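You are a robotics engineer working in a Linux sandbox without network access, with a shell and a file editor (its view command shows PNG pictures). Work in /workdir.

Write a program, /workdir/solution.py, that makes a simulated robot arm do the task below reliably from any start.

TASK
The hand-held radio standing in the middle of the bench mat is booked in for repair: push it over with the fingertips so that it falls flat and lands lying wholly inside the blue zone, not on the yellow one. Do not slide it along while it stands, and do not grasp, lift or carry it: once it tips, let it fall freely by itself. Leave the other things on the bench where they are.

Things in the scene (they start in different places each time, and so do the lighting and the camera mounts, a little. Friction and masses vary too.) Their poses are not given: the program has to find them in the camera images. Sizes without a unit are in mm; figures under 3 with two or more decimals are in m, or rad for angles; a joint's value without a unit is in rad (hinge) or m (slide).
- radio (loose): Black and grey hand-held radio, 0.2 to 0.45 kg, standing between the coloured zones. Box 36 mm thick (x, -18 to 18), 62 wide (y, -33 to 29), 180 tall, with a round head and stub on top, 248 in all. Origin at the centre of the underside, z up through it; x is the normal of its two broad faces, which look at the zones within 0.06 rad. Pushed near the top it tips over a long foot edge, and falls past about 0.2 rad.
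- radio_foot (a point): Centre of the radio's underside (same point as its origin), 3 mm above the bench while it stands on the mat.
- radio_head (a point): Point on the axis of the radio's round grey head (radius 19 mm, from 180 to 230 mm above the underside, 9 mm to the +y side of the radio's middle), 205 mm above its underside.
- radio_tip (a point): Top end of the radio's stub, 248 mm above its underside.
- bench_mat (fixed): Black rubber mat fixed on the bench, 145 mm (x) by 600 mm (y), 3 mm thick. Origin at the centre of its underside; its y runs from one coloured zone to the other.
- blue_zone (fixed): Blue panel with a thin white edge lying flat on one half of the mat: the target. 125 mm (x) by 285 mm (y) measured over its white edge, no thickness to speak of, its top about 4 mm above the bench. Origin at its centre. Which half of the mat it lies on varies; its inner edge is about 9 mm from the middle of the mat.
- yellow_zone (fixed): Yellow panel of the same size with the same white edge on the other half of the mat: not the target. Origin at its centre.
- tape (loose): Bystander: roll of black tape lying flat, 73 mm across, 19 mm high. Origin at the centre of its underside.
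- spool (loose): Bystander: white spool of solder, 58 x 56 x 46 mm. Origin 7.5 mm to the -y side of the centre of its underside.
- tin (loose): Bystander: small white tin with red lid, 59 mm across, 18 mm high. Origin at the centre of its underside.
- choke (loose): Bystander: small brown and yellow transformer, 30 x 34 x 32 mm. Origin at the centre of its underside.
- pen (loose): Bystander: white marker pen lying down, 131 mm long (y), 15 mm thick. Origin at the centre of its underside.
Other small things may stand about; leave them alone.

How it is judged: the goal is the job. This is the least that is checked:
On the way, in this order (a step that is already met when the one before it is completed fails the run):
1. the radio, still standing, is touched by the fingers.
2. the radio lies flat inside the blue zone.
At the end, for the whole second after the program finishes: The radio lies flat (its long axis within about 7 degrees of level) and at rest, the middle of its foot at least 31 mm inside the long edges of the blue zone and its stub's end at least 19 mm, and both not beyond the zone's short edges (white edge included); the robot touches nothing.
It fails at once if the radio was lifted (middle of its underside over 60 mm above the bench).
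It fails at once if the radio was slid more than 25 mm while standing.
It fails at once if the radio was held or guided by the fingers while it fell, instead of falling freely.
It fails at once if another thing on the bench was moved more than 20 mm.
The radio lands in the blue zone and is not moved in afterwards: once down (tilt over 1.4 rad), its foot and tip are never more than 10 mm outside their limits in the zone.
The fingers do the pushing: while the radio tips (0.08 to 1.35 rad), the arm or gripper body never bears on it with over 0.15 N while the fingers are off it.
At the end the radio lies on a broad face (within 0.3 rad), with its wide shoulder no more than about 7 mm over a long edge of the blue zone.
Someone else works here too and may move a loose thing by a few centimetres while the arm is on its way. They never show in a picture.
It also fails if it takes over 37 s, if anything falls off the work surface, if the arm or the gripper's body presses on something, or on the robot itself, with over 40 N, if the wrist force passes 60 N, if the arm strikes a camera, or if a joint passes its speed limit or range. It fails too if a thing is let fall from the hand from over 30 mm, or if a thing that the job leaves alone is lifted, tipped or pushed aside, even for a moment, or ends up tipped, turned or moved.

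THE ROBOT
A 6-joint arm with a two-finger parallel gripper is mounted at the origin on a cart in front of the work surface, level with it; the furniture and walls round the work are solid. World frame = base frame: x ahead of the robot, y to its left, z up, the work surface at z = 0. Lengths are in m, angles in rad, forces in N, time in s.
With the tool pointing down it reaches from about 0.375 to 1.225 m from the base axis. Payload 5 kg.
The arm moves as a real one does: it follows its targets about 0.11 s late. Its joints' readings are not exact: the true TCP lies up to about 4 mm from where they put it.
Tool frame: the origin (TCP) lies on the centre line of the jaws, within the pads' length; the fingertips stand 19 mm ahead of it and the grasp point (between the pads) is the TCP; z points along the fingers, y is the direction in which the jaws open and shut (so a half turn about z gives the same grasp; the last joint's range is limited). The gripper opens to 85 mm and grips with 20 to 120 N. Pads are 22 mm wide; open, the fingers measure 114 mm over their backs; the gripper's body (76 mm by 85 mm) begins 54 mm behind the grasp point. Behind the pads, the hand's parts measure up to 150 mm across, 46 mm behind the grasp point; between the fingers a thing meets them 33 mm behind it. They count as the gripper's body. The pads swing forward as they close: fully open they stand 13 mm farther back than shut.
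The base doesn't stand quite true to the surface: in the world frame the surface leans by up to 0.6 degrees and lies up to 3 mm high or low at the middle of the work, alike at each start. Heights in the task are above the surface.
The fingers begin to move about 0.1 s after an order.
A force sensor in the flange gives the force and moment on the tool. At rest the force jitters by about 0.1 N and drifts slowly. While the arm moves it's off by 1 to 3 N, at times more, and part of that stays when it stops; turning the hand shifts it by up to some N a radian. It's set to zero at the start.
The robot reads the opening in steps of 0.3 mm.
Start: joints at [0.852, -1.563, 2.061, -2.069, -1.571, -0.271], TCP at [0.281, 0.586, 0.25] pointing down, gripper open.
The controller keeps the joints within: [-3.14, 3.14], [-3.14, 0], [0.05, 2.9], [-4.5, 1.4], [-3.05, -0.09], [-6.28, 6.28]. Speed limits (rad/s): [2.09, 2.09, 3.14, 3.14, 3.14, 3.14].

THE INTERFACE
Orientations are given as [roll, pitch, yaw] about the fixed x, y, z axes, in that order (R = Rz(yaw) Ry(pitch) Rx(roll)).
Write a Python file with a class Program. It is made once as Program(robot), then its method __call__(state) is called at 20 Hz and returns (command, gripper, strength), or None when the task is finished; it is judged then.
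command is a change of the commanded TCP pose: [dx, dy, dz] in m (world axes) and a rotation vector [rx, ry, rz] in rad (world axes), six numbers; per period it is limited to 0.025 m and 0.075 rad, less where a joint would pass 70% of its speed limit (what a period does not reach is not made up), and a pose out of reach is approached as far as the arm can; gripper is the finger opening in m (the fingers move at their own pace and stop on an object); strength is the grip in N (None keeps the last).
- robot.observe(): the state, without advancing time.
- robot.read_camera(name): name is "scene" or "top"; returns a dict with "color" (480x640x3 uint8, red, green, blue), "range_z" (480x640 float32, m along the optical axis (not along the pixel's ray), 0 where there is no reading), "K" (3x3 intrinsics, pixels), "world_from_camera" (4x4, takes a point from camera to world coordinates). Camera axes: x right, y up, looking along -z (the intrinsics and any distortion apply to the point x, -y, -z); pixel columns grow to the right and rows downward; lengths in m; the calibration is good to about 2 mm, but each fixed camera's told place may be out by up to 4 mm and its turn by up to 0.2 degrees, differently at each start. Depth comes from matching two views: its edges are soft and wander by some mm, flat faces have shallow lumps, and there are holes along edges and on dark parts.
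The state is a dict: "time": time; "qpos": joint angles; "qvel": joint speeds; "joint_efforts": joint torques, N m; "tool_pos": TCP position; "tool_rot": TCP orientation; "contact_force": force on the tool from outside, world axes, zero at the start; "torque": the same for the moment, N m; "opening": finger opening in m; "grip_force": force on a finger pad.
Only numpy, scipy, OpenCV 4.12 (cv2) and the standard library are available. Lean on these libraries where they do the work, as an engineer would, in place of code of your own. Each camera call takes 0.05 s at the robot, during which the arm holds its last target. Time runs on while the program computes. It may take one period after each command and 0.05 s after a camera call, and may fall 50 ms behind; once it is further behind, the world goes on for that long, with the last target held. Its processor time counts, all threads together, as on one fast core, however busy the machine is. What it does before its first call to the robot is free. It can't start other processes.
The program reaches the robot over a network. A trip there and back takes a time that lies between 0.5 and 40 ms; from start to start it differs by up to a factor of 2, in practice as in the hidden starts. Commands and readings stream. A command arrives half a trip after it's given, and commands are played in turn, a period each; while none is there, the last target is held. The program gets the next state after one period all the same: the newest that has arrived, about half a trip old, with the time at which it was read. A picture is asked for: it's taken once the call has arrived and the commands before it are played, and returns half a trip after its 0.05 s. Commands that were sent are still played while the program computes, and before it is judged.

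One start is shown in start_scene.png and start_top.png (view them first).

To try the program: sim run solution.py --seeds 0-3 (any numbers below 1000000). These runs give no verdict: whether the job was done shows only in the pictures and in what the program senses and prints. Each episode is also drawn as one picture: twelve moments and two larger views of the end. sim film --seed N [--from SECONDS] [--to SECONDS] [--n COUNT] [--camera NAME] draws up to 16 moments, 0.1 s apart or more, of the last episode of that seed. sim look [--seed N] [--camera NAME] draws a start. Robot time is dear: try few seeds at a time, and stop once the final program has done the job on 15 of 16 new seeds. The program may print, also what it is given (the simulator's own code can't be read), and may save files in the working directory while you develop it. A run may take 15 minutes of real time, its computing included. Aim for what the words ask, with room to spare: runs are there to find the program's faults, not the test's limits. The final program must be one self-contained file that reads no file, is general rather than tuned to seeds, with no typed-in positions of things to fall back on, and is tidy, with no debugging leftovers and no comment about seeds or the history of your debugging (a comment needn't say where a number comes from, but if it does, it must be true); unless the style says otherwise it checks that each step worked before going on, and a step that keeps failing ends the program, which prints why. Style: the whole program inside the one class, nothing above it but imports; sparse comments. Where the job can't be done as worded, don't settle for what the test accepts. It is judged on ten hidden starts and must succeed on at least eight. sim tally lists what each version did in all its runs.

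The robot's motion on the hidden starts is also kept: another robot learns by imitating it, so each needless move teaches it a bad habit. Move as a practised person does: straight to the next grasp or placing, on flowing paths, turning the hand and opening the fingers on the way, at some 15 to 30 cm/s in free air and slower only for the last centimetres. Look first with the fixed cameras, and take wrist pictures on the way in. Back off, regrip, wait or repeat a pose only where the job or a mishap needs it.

View /workdir/start_scene.png

View /workdir/start_top.png

```bash
cd /workdir; ls -la; sim --help; sim run --help; sim film --help; sim look --help; nproc
```

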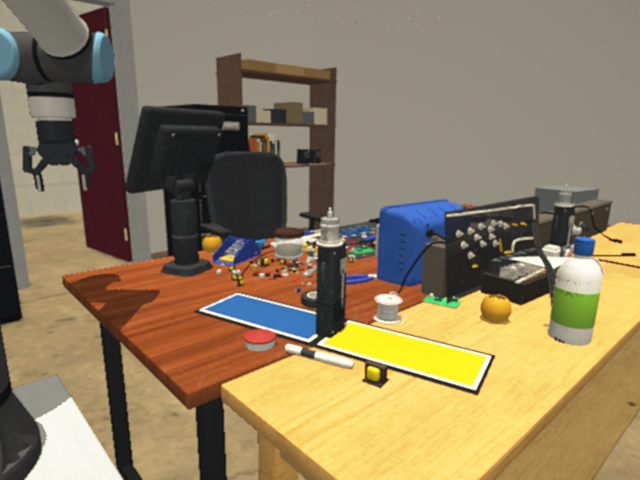

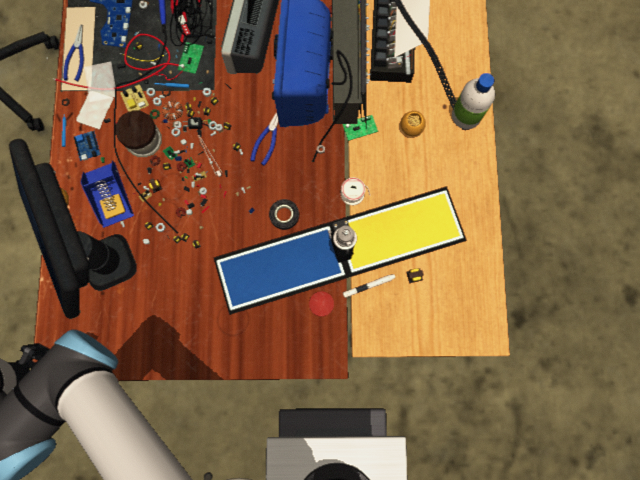

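```text
total 840
drwxr-xr-x  3 agent agent   4096 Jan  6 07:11 .
drwxr-xr-x 23 root  root    4096 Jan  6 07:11 ..
drwxr-xr-x  2 agent agent   4096 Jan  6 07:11 pics
-rw-r--r--  1 agent agent 371306 Jan  1  1970 start_scene.png
-rw-r--r--  1 agent agent 474710 Jan  1  1970 start_top.png
usage: sim [-h] {run,look,film,tally} ...

positional arguments:
  {run,look,film,tally}

options:
  -h, --help            show this help message and exit
usage: sim run [-h] [--seeds SEEDS] [--film] program

positional arguments:
  program

options:
  -h, --help     show this help message and exit
  --seeds SEEDS
  --film
usage: sim film [-h] [--seed SEED] [--from START] [--to STOP] [--n N]
                [--camera CAMERA]

options:
  -h, --help       show this help message and exit
  --seed SEED
  --from START
  --to STOP
  --n N
  --camera CAMERA
usage: sim look [-h] [--seed SEED] [--camera CAMERA]

options:
  -h, --help       show this help message and exit
  --seed SEED
  --camera CAMERA
4
```

```bash
cd /workdir; mkdir -p data; cat > probe.py <<'E'
import numpy as np, pickle, time, os
class Program:
    def __init__(s, robot):
        s.r=robot
    def __call__(s, st):
        d={n:s.r.read_camera(n) for n in ("top","scene")}
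        d['top2']=s.r.read_camera("top"); d['scene2']=s.r.read_camera("scene")
        d['st']=st
        k=int(abs(d['top']['color'].astype(int).sum())%100000)
        pickle.dump(d,open(f'/workdir/data/p{k}.pkl','wb'))
        print(k, st, d['top']['K'], d['top']['world_from_camera'], d['scene']['K'], d['scene']['world_from_camera'], d['top'].keys())
        return None
E
sim run probe.py --seeds 0-5; ls data pics
```

```text
seed 0: ran (1.57 s)
  peaks (forces smoothed over 0.04 s; joint_speed as a share of its limit): {'wrist_N': 0.04, 'joint_speed': 0.0}
  printed:
    96097 {'time': 0.0, 'qpos': array([ 0.85199438, -1.56330293,  2.06121041, -2.06879799, -1.57080071,
           -0.27101442]), 'qvel': array([ 0.00057409, -0.00019486, -0.00010885, -0.00082634,  0.00086593,
           -0.00024574]), 'joint_efforts': array([-3.63631448e-01, -4.15269356e+01, -4.16445869e+01, -4.15035893e+00,
           -1.18130551e-02,  2.03343172e-03]), 'tool_pos': array([0.28145117, 0.5859184 , 0.25034127]), 'tool_rot': array([ 3.14156322e+00, -8.95764220e-05,  1.12300880e+00]), 'contact_force': array([0., 0., 0.]), 'torque': array([-3.11766288e-05, -4.38665128e-04,  2.65353098e-04]), 'grip_force': 0.0, 'opening': 0.085408} [[614.4964309    0.         322.1773744 ]
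     [  0.         614.4964309  240.65901065]
     [  0.           0.           1.        ]] [[-2.67279617e-03  9.77564306e-01 -2.10620236e-01  3.16257503e-01]
     [-9.99976165e-01 -1.27198965e-03  6.78605634e-03  3.83106445e-02]
     [ 6.36589969e-03  2.10633353e-01  9.77544406e-01  1.44426285e+00]
     [ 0.00000000e+00  0.00000000e+00  0.00000000e+00  1.00000000e+00]] [[444.30605285   0.         323.94236216]
     [  0.         444.30605285 244.18052525]
     [  0.           0.           1.        ]] [[ 0.73288251  0.18318862 -0.65522908  0.02165733]
     [-0.67960801  0.15199141 -0.71765699 -0.600319  ]
     [-0.0318774   0.9712572   0.2358883   0.35618608]
     [ 0.          0.          0.          1.        ]] dict_keys(['color', 'range_z', 'K', 'world_from_camera'])
seed 1: ran (1.62 s)
  peaks (forces smoothed over 0.04 s; joint_speed as a share of its limit): {'wrist_N': 0.04, 'joint_speed': 0.0}
  printed:
    88101 {'time': 0.0, 'qpos': array([ 0.85200108, -1.56329678,  2.06120105, -2.06880467, -1.57079881,
           -0.27099668]), 'qvel': array([ 5.53808473e-05,  1.70796411e-04,  1.77613222e-06, -5.45381458e-04,
            2.30932848e-03,  4.08751034e-04]), 'joint_efforts': array([-3.62456732e-01, -4.15340391e+01, -4.16419058e+01, -4.14955445e+00,
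           -5.82696420e-03,  4.91116444e-03]), 'tool_pos': array([0.28145167, 0.58592614, 0.25034404]), 'tool_rot': array([ 3.14156240e+00, -9.96054459e-05,  1.12299777e+00]), 'contact_force': array([0., 0., 0.]), 'torque': array([0.00508438, 0.00338939, 0.00191585]), 'grip_force': 0.0, 'opening': 0.085408} [[614.4964309    0.         322.1773744 ]
     [  0.         614.4964309  240.65901065]
     [  0.           0.           1.        ]] [[-0.01898603  0.98227656 -0.18647332  0.31848676]
     [-0.99977352 -0.01685844  0.01298884  0.02685044]
     [ 0.00961498  0.18667769  0.98237416  1.44140944]
     [ 0.          0.          0.          1.        ]] [[444.30605285   0.         323.94236216]
     [  0.         444.30605285 244.18052525]
     [  0.           0.           1.        ]] [[ 0.73035991  0.16899644 -0.66182671  0.03699523]
     [-0.68304589  0.17393432 -0.70936251 -0.58249551]
     [-0.00476536  0.97014796  0.24246697  0.36057048]
     [ 0.          0.          0.          1.        ]] dict_keys(['color', 'range_z', 'K', 'world_from_camera'])
seed 2: ran (1.57 s)
  peaks (forces smoothed over 0.04 s; joint_speed as a share of its limit): {'wrist_N': 0.04, 'joint_speed': 0.0}
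  printed:
    85579 {'time': 0.0, 'qpos': array([ 0.85201011, -1.56329655,  2.06120537, -2.06879862, -1.57080611,
           -0.2709913 ]), 'qvel': array([-3.81582817e-05, -2.97523305e-04,  1.11930190e-03, -2.43528351e-04,
            1.94587440e-03, -7.97283853e-04]), 'joint_efforts': array([-3.63611987e-01, -4.15388141e+01, -4.16447986e+01, -4.15046692e+00,
           -1.13215167e-02, -4.03552358e-03]), 'tool_pos': array([0.28144526, 0.58592439, 0.25034049]), 'tool_rot': array([ 3.14155821e+00, -8.74461668e-05,  1.12300141e+00]), 'contact_force': array([0., 0., 0.]), 'torque': array([-7.80509750e-05,  7.38649081e-04,  5.57010436e-04]), 'grip_force': 0.0, 'opening': 0.085408} [[614.4964309    0.         322.1773744 ]
     [  0.         614.4964309  240.65901065]
     [  0.           0.           1.        ]] [[-0.02431689  0.97857325 -0.20445801  0.30319612]
     [-0.99970171 -0.02426885  0.00274279  0.02041839]
     [-0.00227794  0.20446372  0.97887149  1.46818691]
     [ 0.          0.          0.          1.        ]] [[444.30605285   0.         323.94236216]
     [  0.         444.30605285 244.18052525]
     [  0.           0.           1.        ]] [[ 0.73277947  0.1682286  -0.65934315  0.01770893]
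     [-0.680459    0.18561724 -0.70888771 -0.60217646]
     [ 0.00313027  0.96811434  0.25048916  0.36679925]
     [ 0.          0.          0.          1.        ]] dict_keys(['color', 'range_z', 'K', 'world_from_camera'])
seed 3: ran (1.62 s)
  peaks (forces smoothed over 0.04 s; joint_speed as a share of its limit): {'wrist_N': 0.04, 'joint_speed': 0.0}
  printed:
    30479 {'time': 0.0, 'qpos': array([ 0.8520036 , -1.56329776,  2.06119867, -2.06879938, -1.57078978,
           -0.27100022]), 'qvel': array([-1.61687041e-04,  4.13346771e-04,  7.24394801e-04, -9.42147970e-05,
            1.34318988e-03, -6.21135892e-04]), 'joint_efforts': array([-3.68145913e-01, -4.15468367e+01, -4.16460190e+01, -4.14438948e+00,
           -8.76524921e-03, -9.10250831e-04]), 'tool_pos': array([0.28144822, 0.5859283 , 0.2503455 ]), 'tool_rot': array([ 3.14157161e+00, -1.00166071e-04,  1.12300382e+00]), 'contact_force': array([0., 0., 0.]), 'torque': array([-0.00400265,  0.00062692,  0.00305132]), 'grip_force': 0.0, 'opening': 0.085408} [[614.4964309    0.         322.1773744 ]
     [  0.         614.4964309  240.65901065]
     [  0.           0.           1.        ]] [[ 1.86407749e-02  9.80958527e-01 -1.93320692e-01  3.18645475e-01]
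     [-9.99814693e-01  1.92182852e-02  1.11224567e-03  1.98437349e-02]
     [ 4.80635909e-03  1.93264136e-01  9.81134992e-01  1.46341815e+00]
     [ 0.00000000e+00  0.00000000e+00  0.00000000e+00  1.00000000e+00]] [[444.30605285   0.         323.94236216]
     [  0.         444.30605285 244.18052525]
     [  0.           0.           1.        ]] [[ 0.75099321  0.14076569 -0.64513117  0.02664013]
     [-0.65988992  0.19483758 -0.72566081 -0.59093134]
     [ 0.02354765  0.97068189  0.23921156  0.37079756]
     [ 0.          0.          0.          1.        ]] dict_keys(['color', 'range_z', 'K', 'world_from_camera'])
seed 4: ran (1.62 s)
  peaks (forces smoothed over 0.04 s; joint_speed as a share of its limit): {'wrist_N': 0.04, 'joint_speed': 0.0}
  printed:
    72080 {'time': 0.0, 'qpos': array([ 0.85200266, -1.5632965 ,  2.06120347, -2.068794  , -1.57079741,
           -0.27100068]), 'qvel': array([ 1.17017679e-04,  2.16191469e-04,  4.28953220e-04, -8.48980610e-04,
            1.14516612e-03, -6.73109913e-05]), 'joint_efforts': array([-3.64556708e-01, -4.15430172e+01, -4.16460432e+01, -4.14831871e+00,
           -1.61660898e-02, -3.09776315e-03]), 'tool_pos': array([0.2814477 , 0.58592368, 0.25034108]), 'tool_rot': array([ 3.14156733e+00, -8.71004782e-05,  1.12300334e+00]), 'contact_force': array([0., 0., 0.]), 'torque': array([ 0.00071004, -0.00132801,  0.00621443]), 'grip_force': 0.0, 'opening': 0.085408} [[614.4964309    0.         322.1773744 ]
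     [  0.         614.4964309  240.65901065]
     [  0.           0.           1.        ]] [[-6.94894332e-02  9.74760270e-01 -2.12164171e-01  3.20248617e-01]
     [-9.97582562e-01 -6.80065423e-02  1.42878567e-02  2.53346439e-02]
     [-5.01316601e-04  2.12644132e-01  9.77129583e-01  1.43887635e+00]
     [ 0.00000000e+00  0.00000000e+00  0.00000000e+00  1.00000000e+00]] [[444.30605285   0.         323.94236216]
     [  0.         444.30605285 244.18052525]
     [  0.           0.           1.        ]] [[ 0.72739896  0.18641101 -0.66041024  0.03341128]
     [-0.68620749  0.20204019 -0.69878398 -0.57946605]
     [ 0.00316838  0.96147319  0.27488046  0.38044687]
     [ 0.          0.          0.          1.        ]] dict_keys(['color', 'range_z', 'K', 'world_from_camera'])
seed 5: ran (1.58 s)
  peaks (forces smoothed over 0.04 s; joint_speed as a share of its limit): {'wrist_N': 0.04, 'joint_speed': 0.0}
  printed:
    57347 {'time': 0.0, 'qpos': array([ 0.85200411, -1.56330361,  2.06120173, -2.06880961, -1.57079614,
           -0.2710091 ]), 'qvel': array([ 0.00040282,  0.0008302 ,  0.00027662, -0.00118365,  0.00172255,
           -0.00025753]), 'joint_efforts': array([-3.64020880e-01, -4.15529456e+01, -4.16514691e+01, -4.14582193e+00,
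           -1.76200094e-02,  2.38858510e-03]), 'tool_pos': array([0.28144968, 0.58592784, 0.25034849]), 'tool_rot': array([ 3.14156201e+00, -1.11007931e-04,  1.12301321e+00]), 'contact_force': array([0., 0., 0.]), 'torque': array([-0.00598071, -0.00210348, -0.00051024]), 'grip_force': 0.0, 'opening': 0.085408} [[614.4964309    0.         322.1773744 ]
     [  0.         614.4964309  240.65901065]
     [  0.           0.           1.        ]] [[-0.03455994  0.97557419 -0.21693456  0.29425017]
     [-0.99940135 -0.03338938  0.00906002  0.02603189]
     [ 0.00159541  0.21711781  0.9761441   1.46848018]
     [ 0.          0.          0.          1.        ]] [[444.30605285   0.         323.94236216]
     [  0.         444.30605285 244.18052525]
     [  0.           0.           1.        ]] [[ 0.71943492  0.15829824 -0.67628032  0.02762005]
     [-0.69439365  0.14262798 -0.70531888 -0.57391324]
     [-0.01519424  0.97703579  0.21253284  0.3581081 ]
     [ 0.          0.          0.          1.        ]] dict_keys(['color', 'range_z', 'K', 'world_from_camera'])
6 run
data:
p30479.pkl
p57347.pkl
p72080.pkl
p85579.pkl
p88101.pkl
p96097.pkl

pics:
```

```bash
cd /workdir; cat > viz.py <<'E'
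import numpy as np, pickle, cv2, glob
def cloud(c):
    K=c['K'];T=c['world_from_camera'];z=c['range_z']
    v,u=np.mgrid[:480,:640]
    p=np.stack([(u-K[0,2])/K[0,0]*z,-(v-K[1,2])/K[1,1]*z,-z],-1)
    return p@T[:3,:3].T+T[:3,3]
if __name__=='__main__':
    ks=[96097,88101,85579,30479,72080,57347]
    D=[pickle.load(open(f'data/p{k}.pkl','rb')) for k in ks]
    cv2.imwrite('a.png',np.vstack([np.hstack([d['top']['color'][...,::-1] for d in D[i:i+3]]) for i in (0,3)]))
    cv2.imwrite('b.png',np.vstack([np.hstack([d['scene']['color'][...,::-1] for d in D[i:i+3]]) for i in (0,3)]))
    rows=[]
    for d in D[:3]:
        r=[]
        for n in('top','scene'):
            c=d[n];P=cloud(c);T=c['world_from_camera']
            m=(c['range_z']>0)&(abs(P[...,1])<.12)&(P[...,0]>.45)&(P[...,0]<.75)&(P[...,2]>.15)
            v,u=np.median(np.argwhere(m),0).astype(int)
            if n=='scene': v+=30
            h=40 if n=='top' else 80
            z=cv2.applyColorMap(np.clip(P[...,2]/.26*255,0,255).astype('u1'),cv2.COLORMAP_JET);z[c['range_z']==0]=0
            for im in(c['color'][...,::-1],z): r.append(cv2.resize(im[v-h:v+h,u-h:u+h],(480,480),interpolation=0))
        rows.append(np.hstack(r))
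    cv2.imwrite('c.png',np.vstack(rows))
E
python3 viz.py; python3 -c "import matplotlib"
```

View /workdir/a.png

View /workdir/b.png

View /workdir/c.png

```text
Traceback (most recent call last):
  File "<string>", line 1, in <module>
    import matplotlib
ModuleNotFoundError: No module named 'matplotlib'
```

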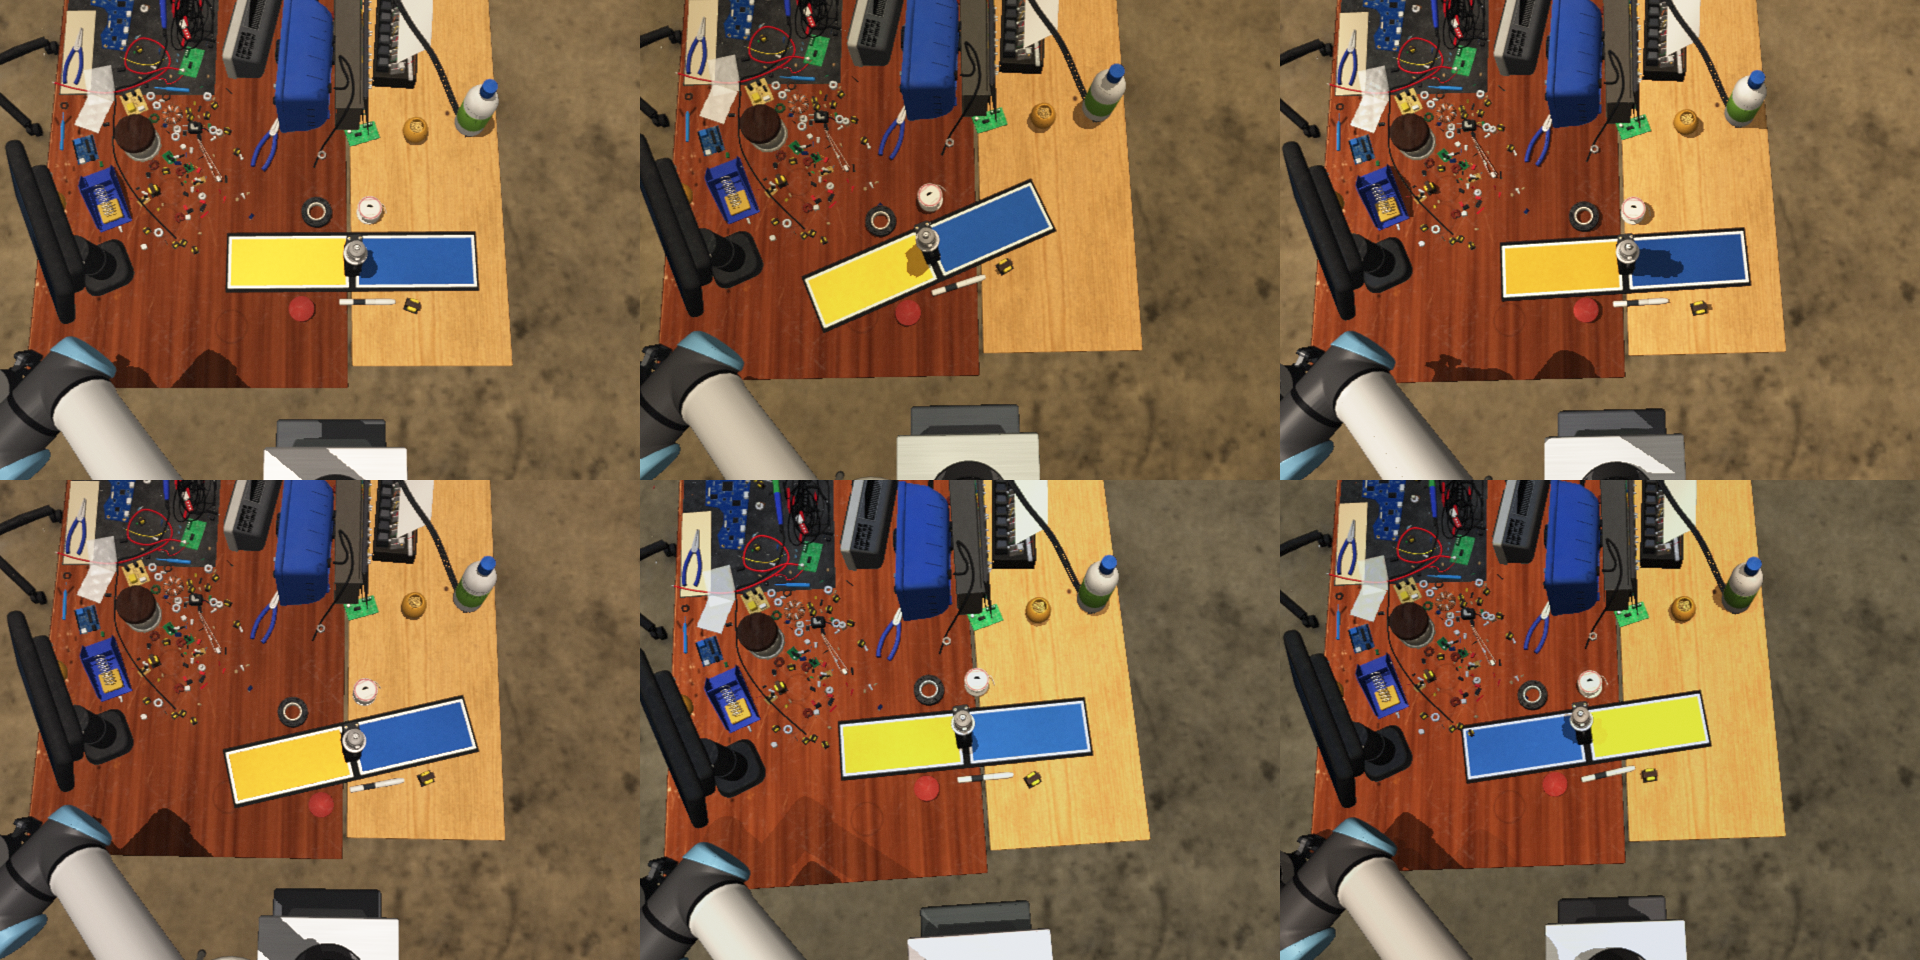

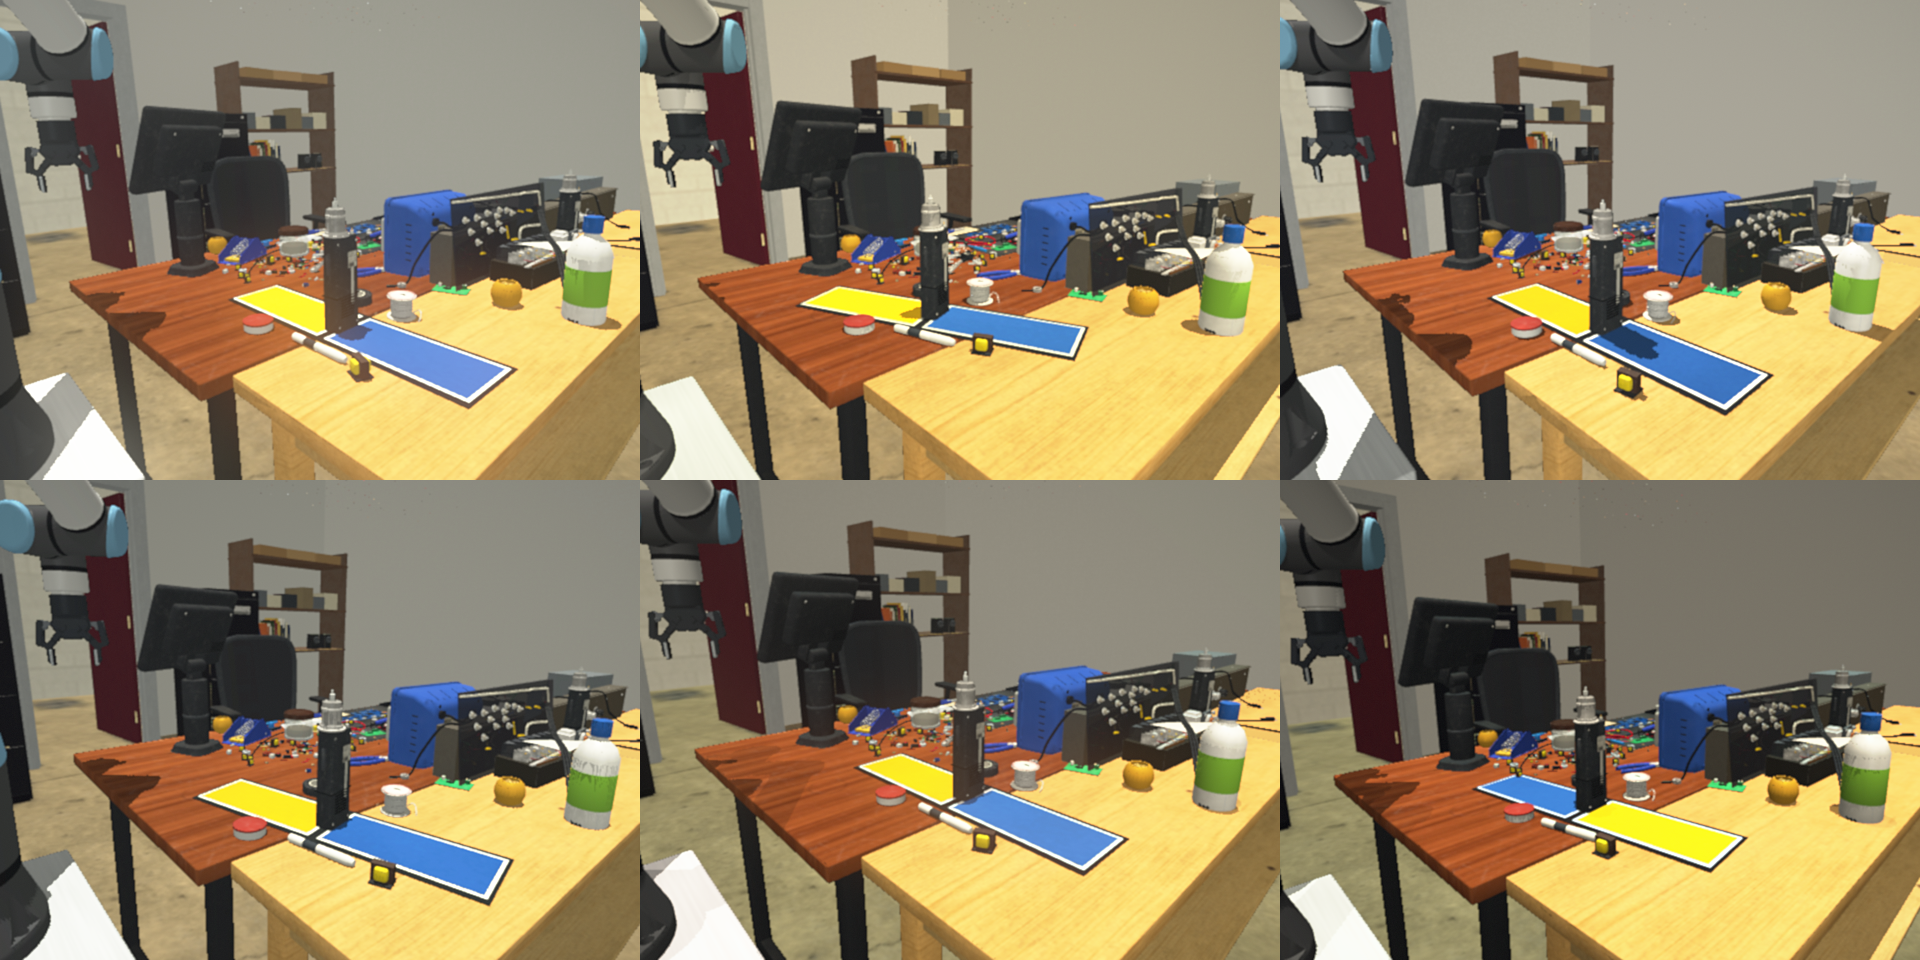

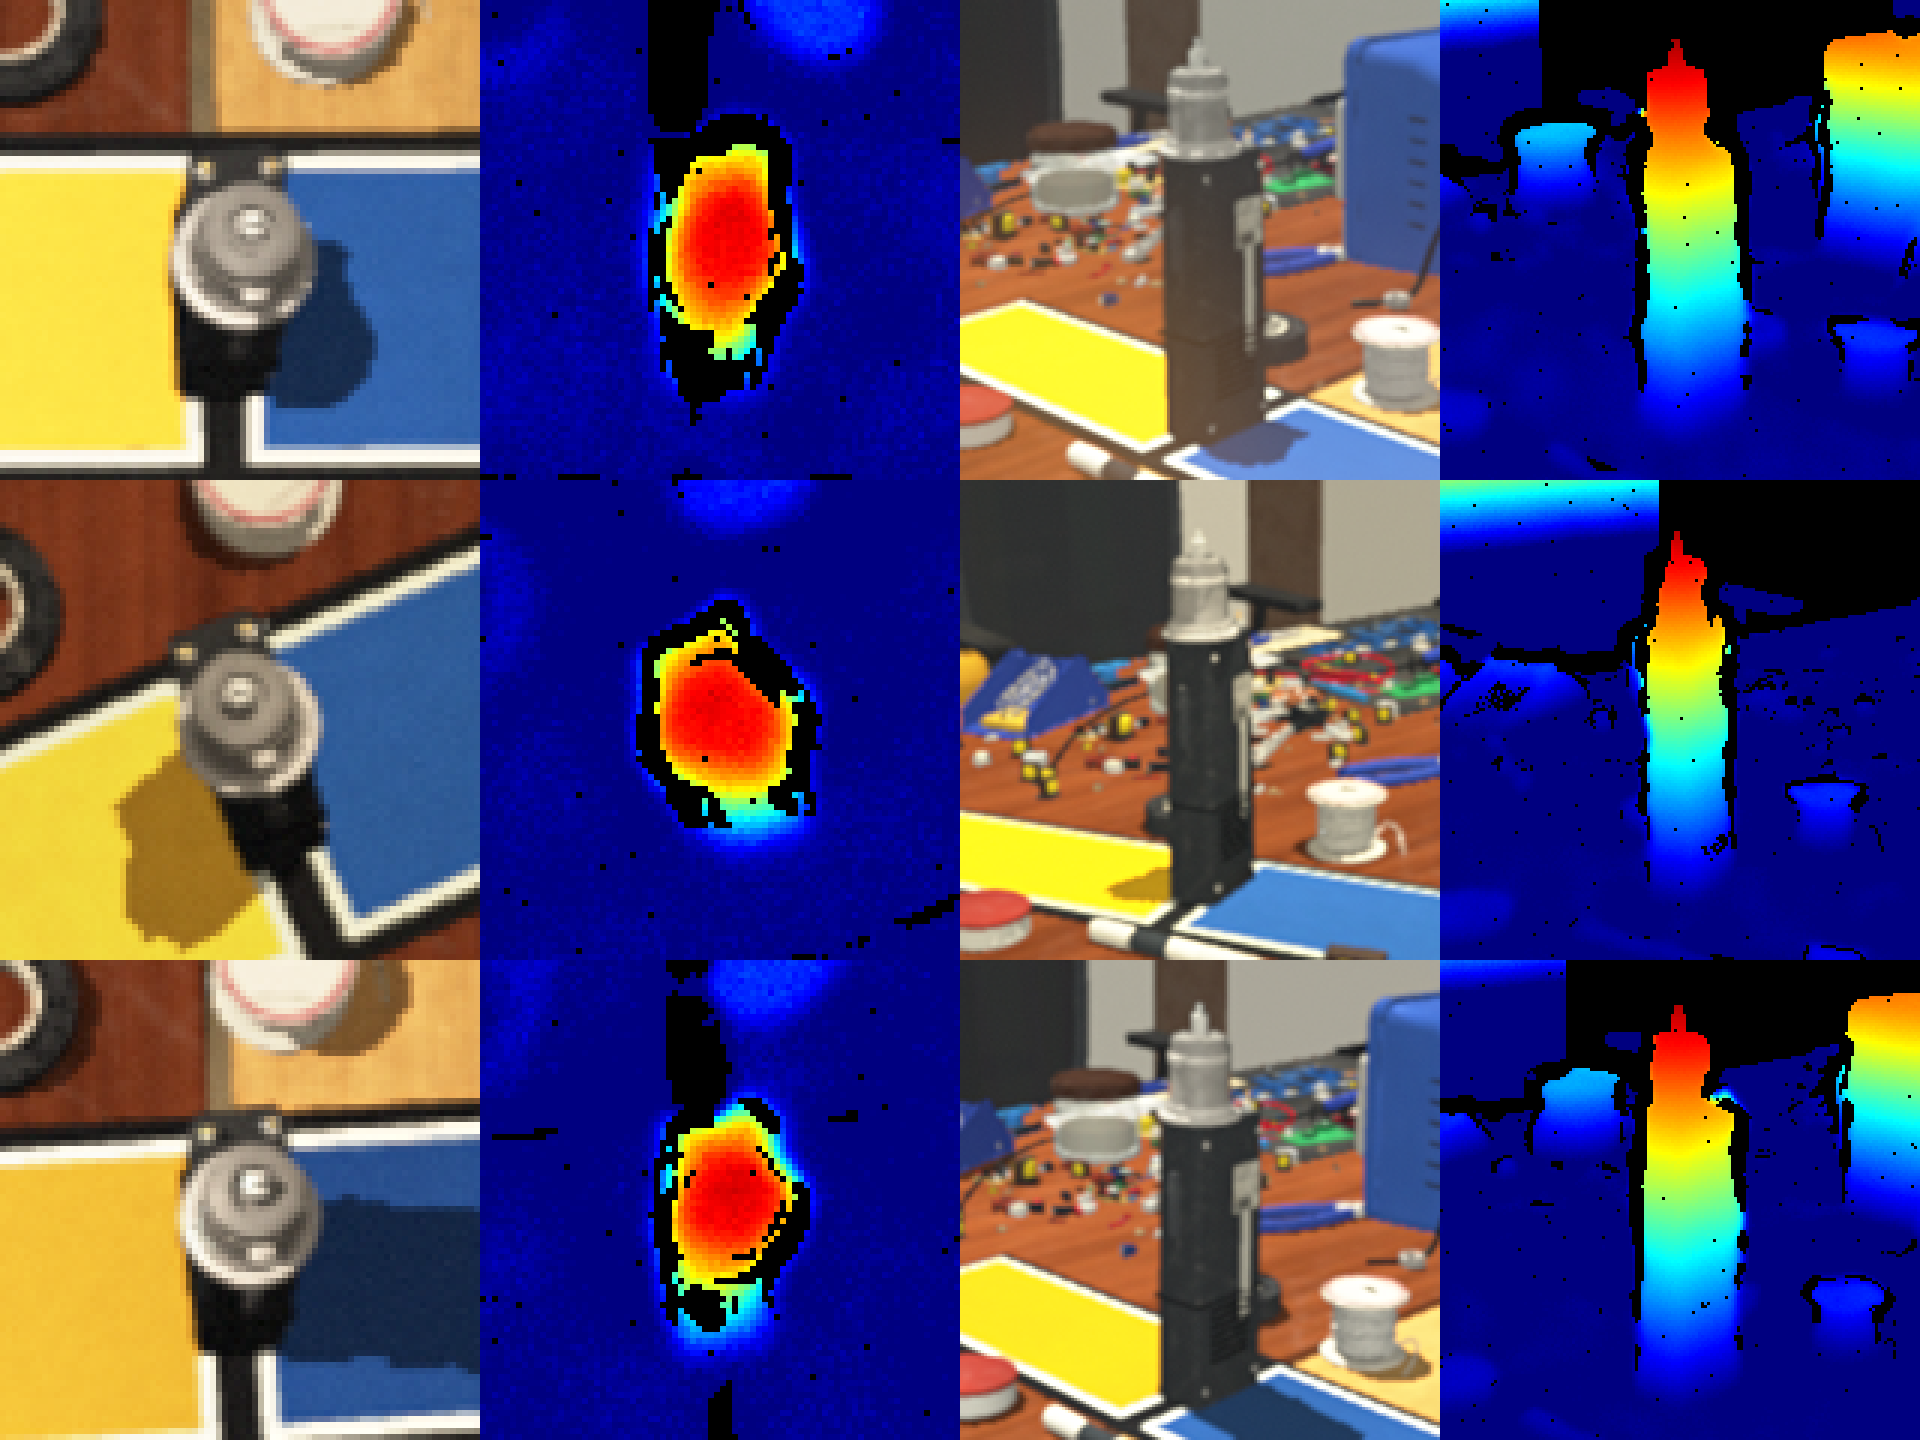

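```bash
cd /workdir; cat > t1.py <<'E'
from viz import *
from scipy.optimize import least_squares
ks=[96097,88101,85579,30479,72080,57347]
rows=[]
for k in ks:
    d=pickle.load(open(f'data/p{k}.pkl','rb'))
    c=d['top'];P=cloud(c);hsv=cv2.cvtColor(c['color'],cv2.COLOR_RGB2HSV)
    m=(hsv[...,0]>95)&(hsv[...,0]<125)&(hsv[...,1]>80)&(abs(P[...,2])<.025)&(c['range_z']>0)
    n,l,s,_=cv2.connectedComponentsWithStats(m.astype('u1'))
    i=1+s[1:,4].argmax();p=P[l==i]
    (cx,cy),(w,h),a=cv2.minAreaRect(p[:,:2].astype('f4'))
    a=np.radians(a)+(np.pi/2 if h>w else 0);u=np.array([np.cos(a),np.sin(a)]);C=np.array([cx,cy])
    ends=[C-s_*u*.1515 for s_ in(1,-1)]
    cnt=[((np.linalg.norm(P[...,:2]-e,axis=-1)<.07)&(P[...,2]>.15)&(c['range_z']>0)).sum() for e in ends]
    j=np.argmax(cnt);M=ends[j];u=u*(1,-1)[j];v=np.array([-u[1],u[0]]);R=np.stack([u,v],1)
    print(k,np.sort(s[1:,4])[-3:],np.round([w,h,np.median(p[:,2])],4),M.round(4),np.arctan2(u[1],u[0]).round(3),cnt,np.percentile(hsv[l==i],[1,50,99],axis=0).tolist())
    im=np.zeros((4,400,400,3),'u1')
    for nm in('top','scene','scene2'):
        c=d[nm];P=cloud(c)[c['range_z']>0];q=(P[:,:2]-M)@R;z=P[:,2]
        near=(abs(q)<.07).all(1)
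        for ii,(z0,z1) in enumerate([(.04,.08),(.08,.125),(.125,.17),(.2,.26)]):
            for a,b in q[near&(z>z0)&(z<z1)]: cv2.circle(im[ii],(int(200+a*4000),int(200-b*4000)),1,{'top':(0,255,0),'scene':(0,0,255),'scene2':(255,100,0)}[nm],-1)
            cv2.rectangle(im[ii],(200-72,200-124),(272,324),(90,90,90))
        hq=q[near&(z>.2)]
        print('   ',nm,'head',hq.mean(0).round(4),end=' ')
        if nm!='top':
            b=q[near&(z>.05)&(z<.17)]
            def f(x):
                cs,sn=np.cos(x[2]),np.sin(x[2]);e=abs((b-x[:2])@np.array([[cs,-sn],[sn,cs]]))-[.018,.031]
                return np.linalg.norm(np.maximum(e,0),axis=1)+np.minimum(e.max(1),0)
            r=least_squares(f,[0,0,0],loss='cauchy',f_scale=.002,x_scale=[1,1,30]);print(r.x.round(4),len(b),np.median(abs(r.fun)).round(4),end='')
        print()
    rows.append(np.vstack(list(im)))
cv2.imwrite('a.png',cv2.resize(np.hstack(rows),None,fx=.75,fy=.75,interpolation=cv2.INTER_AREA))
E
python3 t1.py
```

View /workdir/a.png

```text
96097 [ 871 1095 4880] [0.1127 0.2719 0.0041] [ 0.5778 -0.0421] -1.567 [np.int64(0), np.int64(455)] [[107.0, 93.78999999999999, 74.0], [108.0, 179.0, 165.0], [109.21000000000004, 187.0, 180.0]]
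    top head [-0.004  -0.0168] 
    scene head [ 0.0081 -0.027 ] [-0.002  -0.0082 -0.0178] 1969 0.001
    scene2 head [ 0.0085 -0.0264] [-0.0018 -0.008  -0.0048] 1972 0.0011
88101 [ 756  882 4779] [0.1125 0.271  0.0009] [0.5635 0.0859] -1.173 [np.int64(0), np.int64(437)] [[106.0, 129.0, 144.0], [107.0, 175.0, 150.0], [108.0, 183.0, 156.0]]
    top head [-0.0013 -0.0068] 
    scene head [ 0.0149 -0.0103] [ 0.0054  0.0096 -0.043 ] 1498 0.0013
    scene2 head [ 0.0147 -0.0098] [ 0.0057  0.0094 -0.0842] 1524 0.0014
85579 [1115 1139 4764] [0.1122 0.2733 0.0022] [ 0.5523 -0.0366] -1.533 [np.int64(0), np.int64(387)] [[108.0, 107.63, 65.0], [109.0, 180.0, 141.0], [110.0, 191.0, 156.0]]
    top head [-0.0027 -0.0067] 
    scene head [ 0.0049 -0.0178] [-0.0044  0.0007  0.0446] 1918 0.0011
    scene2 head [ 0.0058 -0.0186] [-0.0046  0.0001  0.0664] 1979 0.0013
30479 [ 791 1200 4750] [ 0.1132  0.2736 -0.0013] [ 0.5374 -0.052 ] -1.325 [np.int64(0), np.int64(328)] [[108.0, 109.0, 161.0], [109.0, 183.0, 172.0], [110.0, 191.0, 179.0]]
    top head [-0.0047 -0.0064] 
    scene head [-0.0048 -0.0115] [-0.011   0.0053 -0.0788] 1984 0.0011
    scene2 head [-0.0045 -0.0131] [-0.011   0.0057 -0.0601] 1992 0.0012
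72080 [1279 1930 5043] [0.1156 0.2756 0.    ] [0.5923 0.0024] -1.543 [np.int64(0), np.int64(450)] [[106.0, 102.0, 148.0], [107.0, 180.0, 192.0], [108.0, 186.0, 205.0]]
    top head [-0.0027 -0.0053] 
    scene head [ 0.0035 -0.0084] [-0.0077  0.0086  0.1127] 1688 0.0013
    scene2 head [ 0.0033 -0.0087] [-0.0069  0.0086  0.0926] 1746 0.0013
57347 [ 876 1585 4858] [ 0.1159  0.2738 -0.0009] [0.5866 0.0561] 1.692 [np.int64(428), np.int64(0)] [[107.0, 98.0, 98.0], [108.0, 181.0, 182.0], [109.0, 188.0, 204.0]]
    top head [0.0018 0.0032] 
    scene head [-0.0011  0.0061] [ 0.0054 -0.0115 -0.0056] 1560 0.0014
    scene2 head [-0.0016  0.0059] [ 0.006  -0.0117 -0.0012] 1489 0.0013
```

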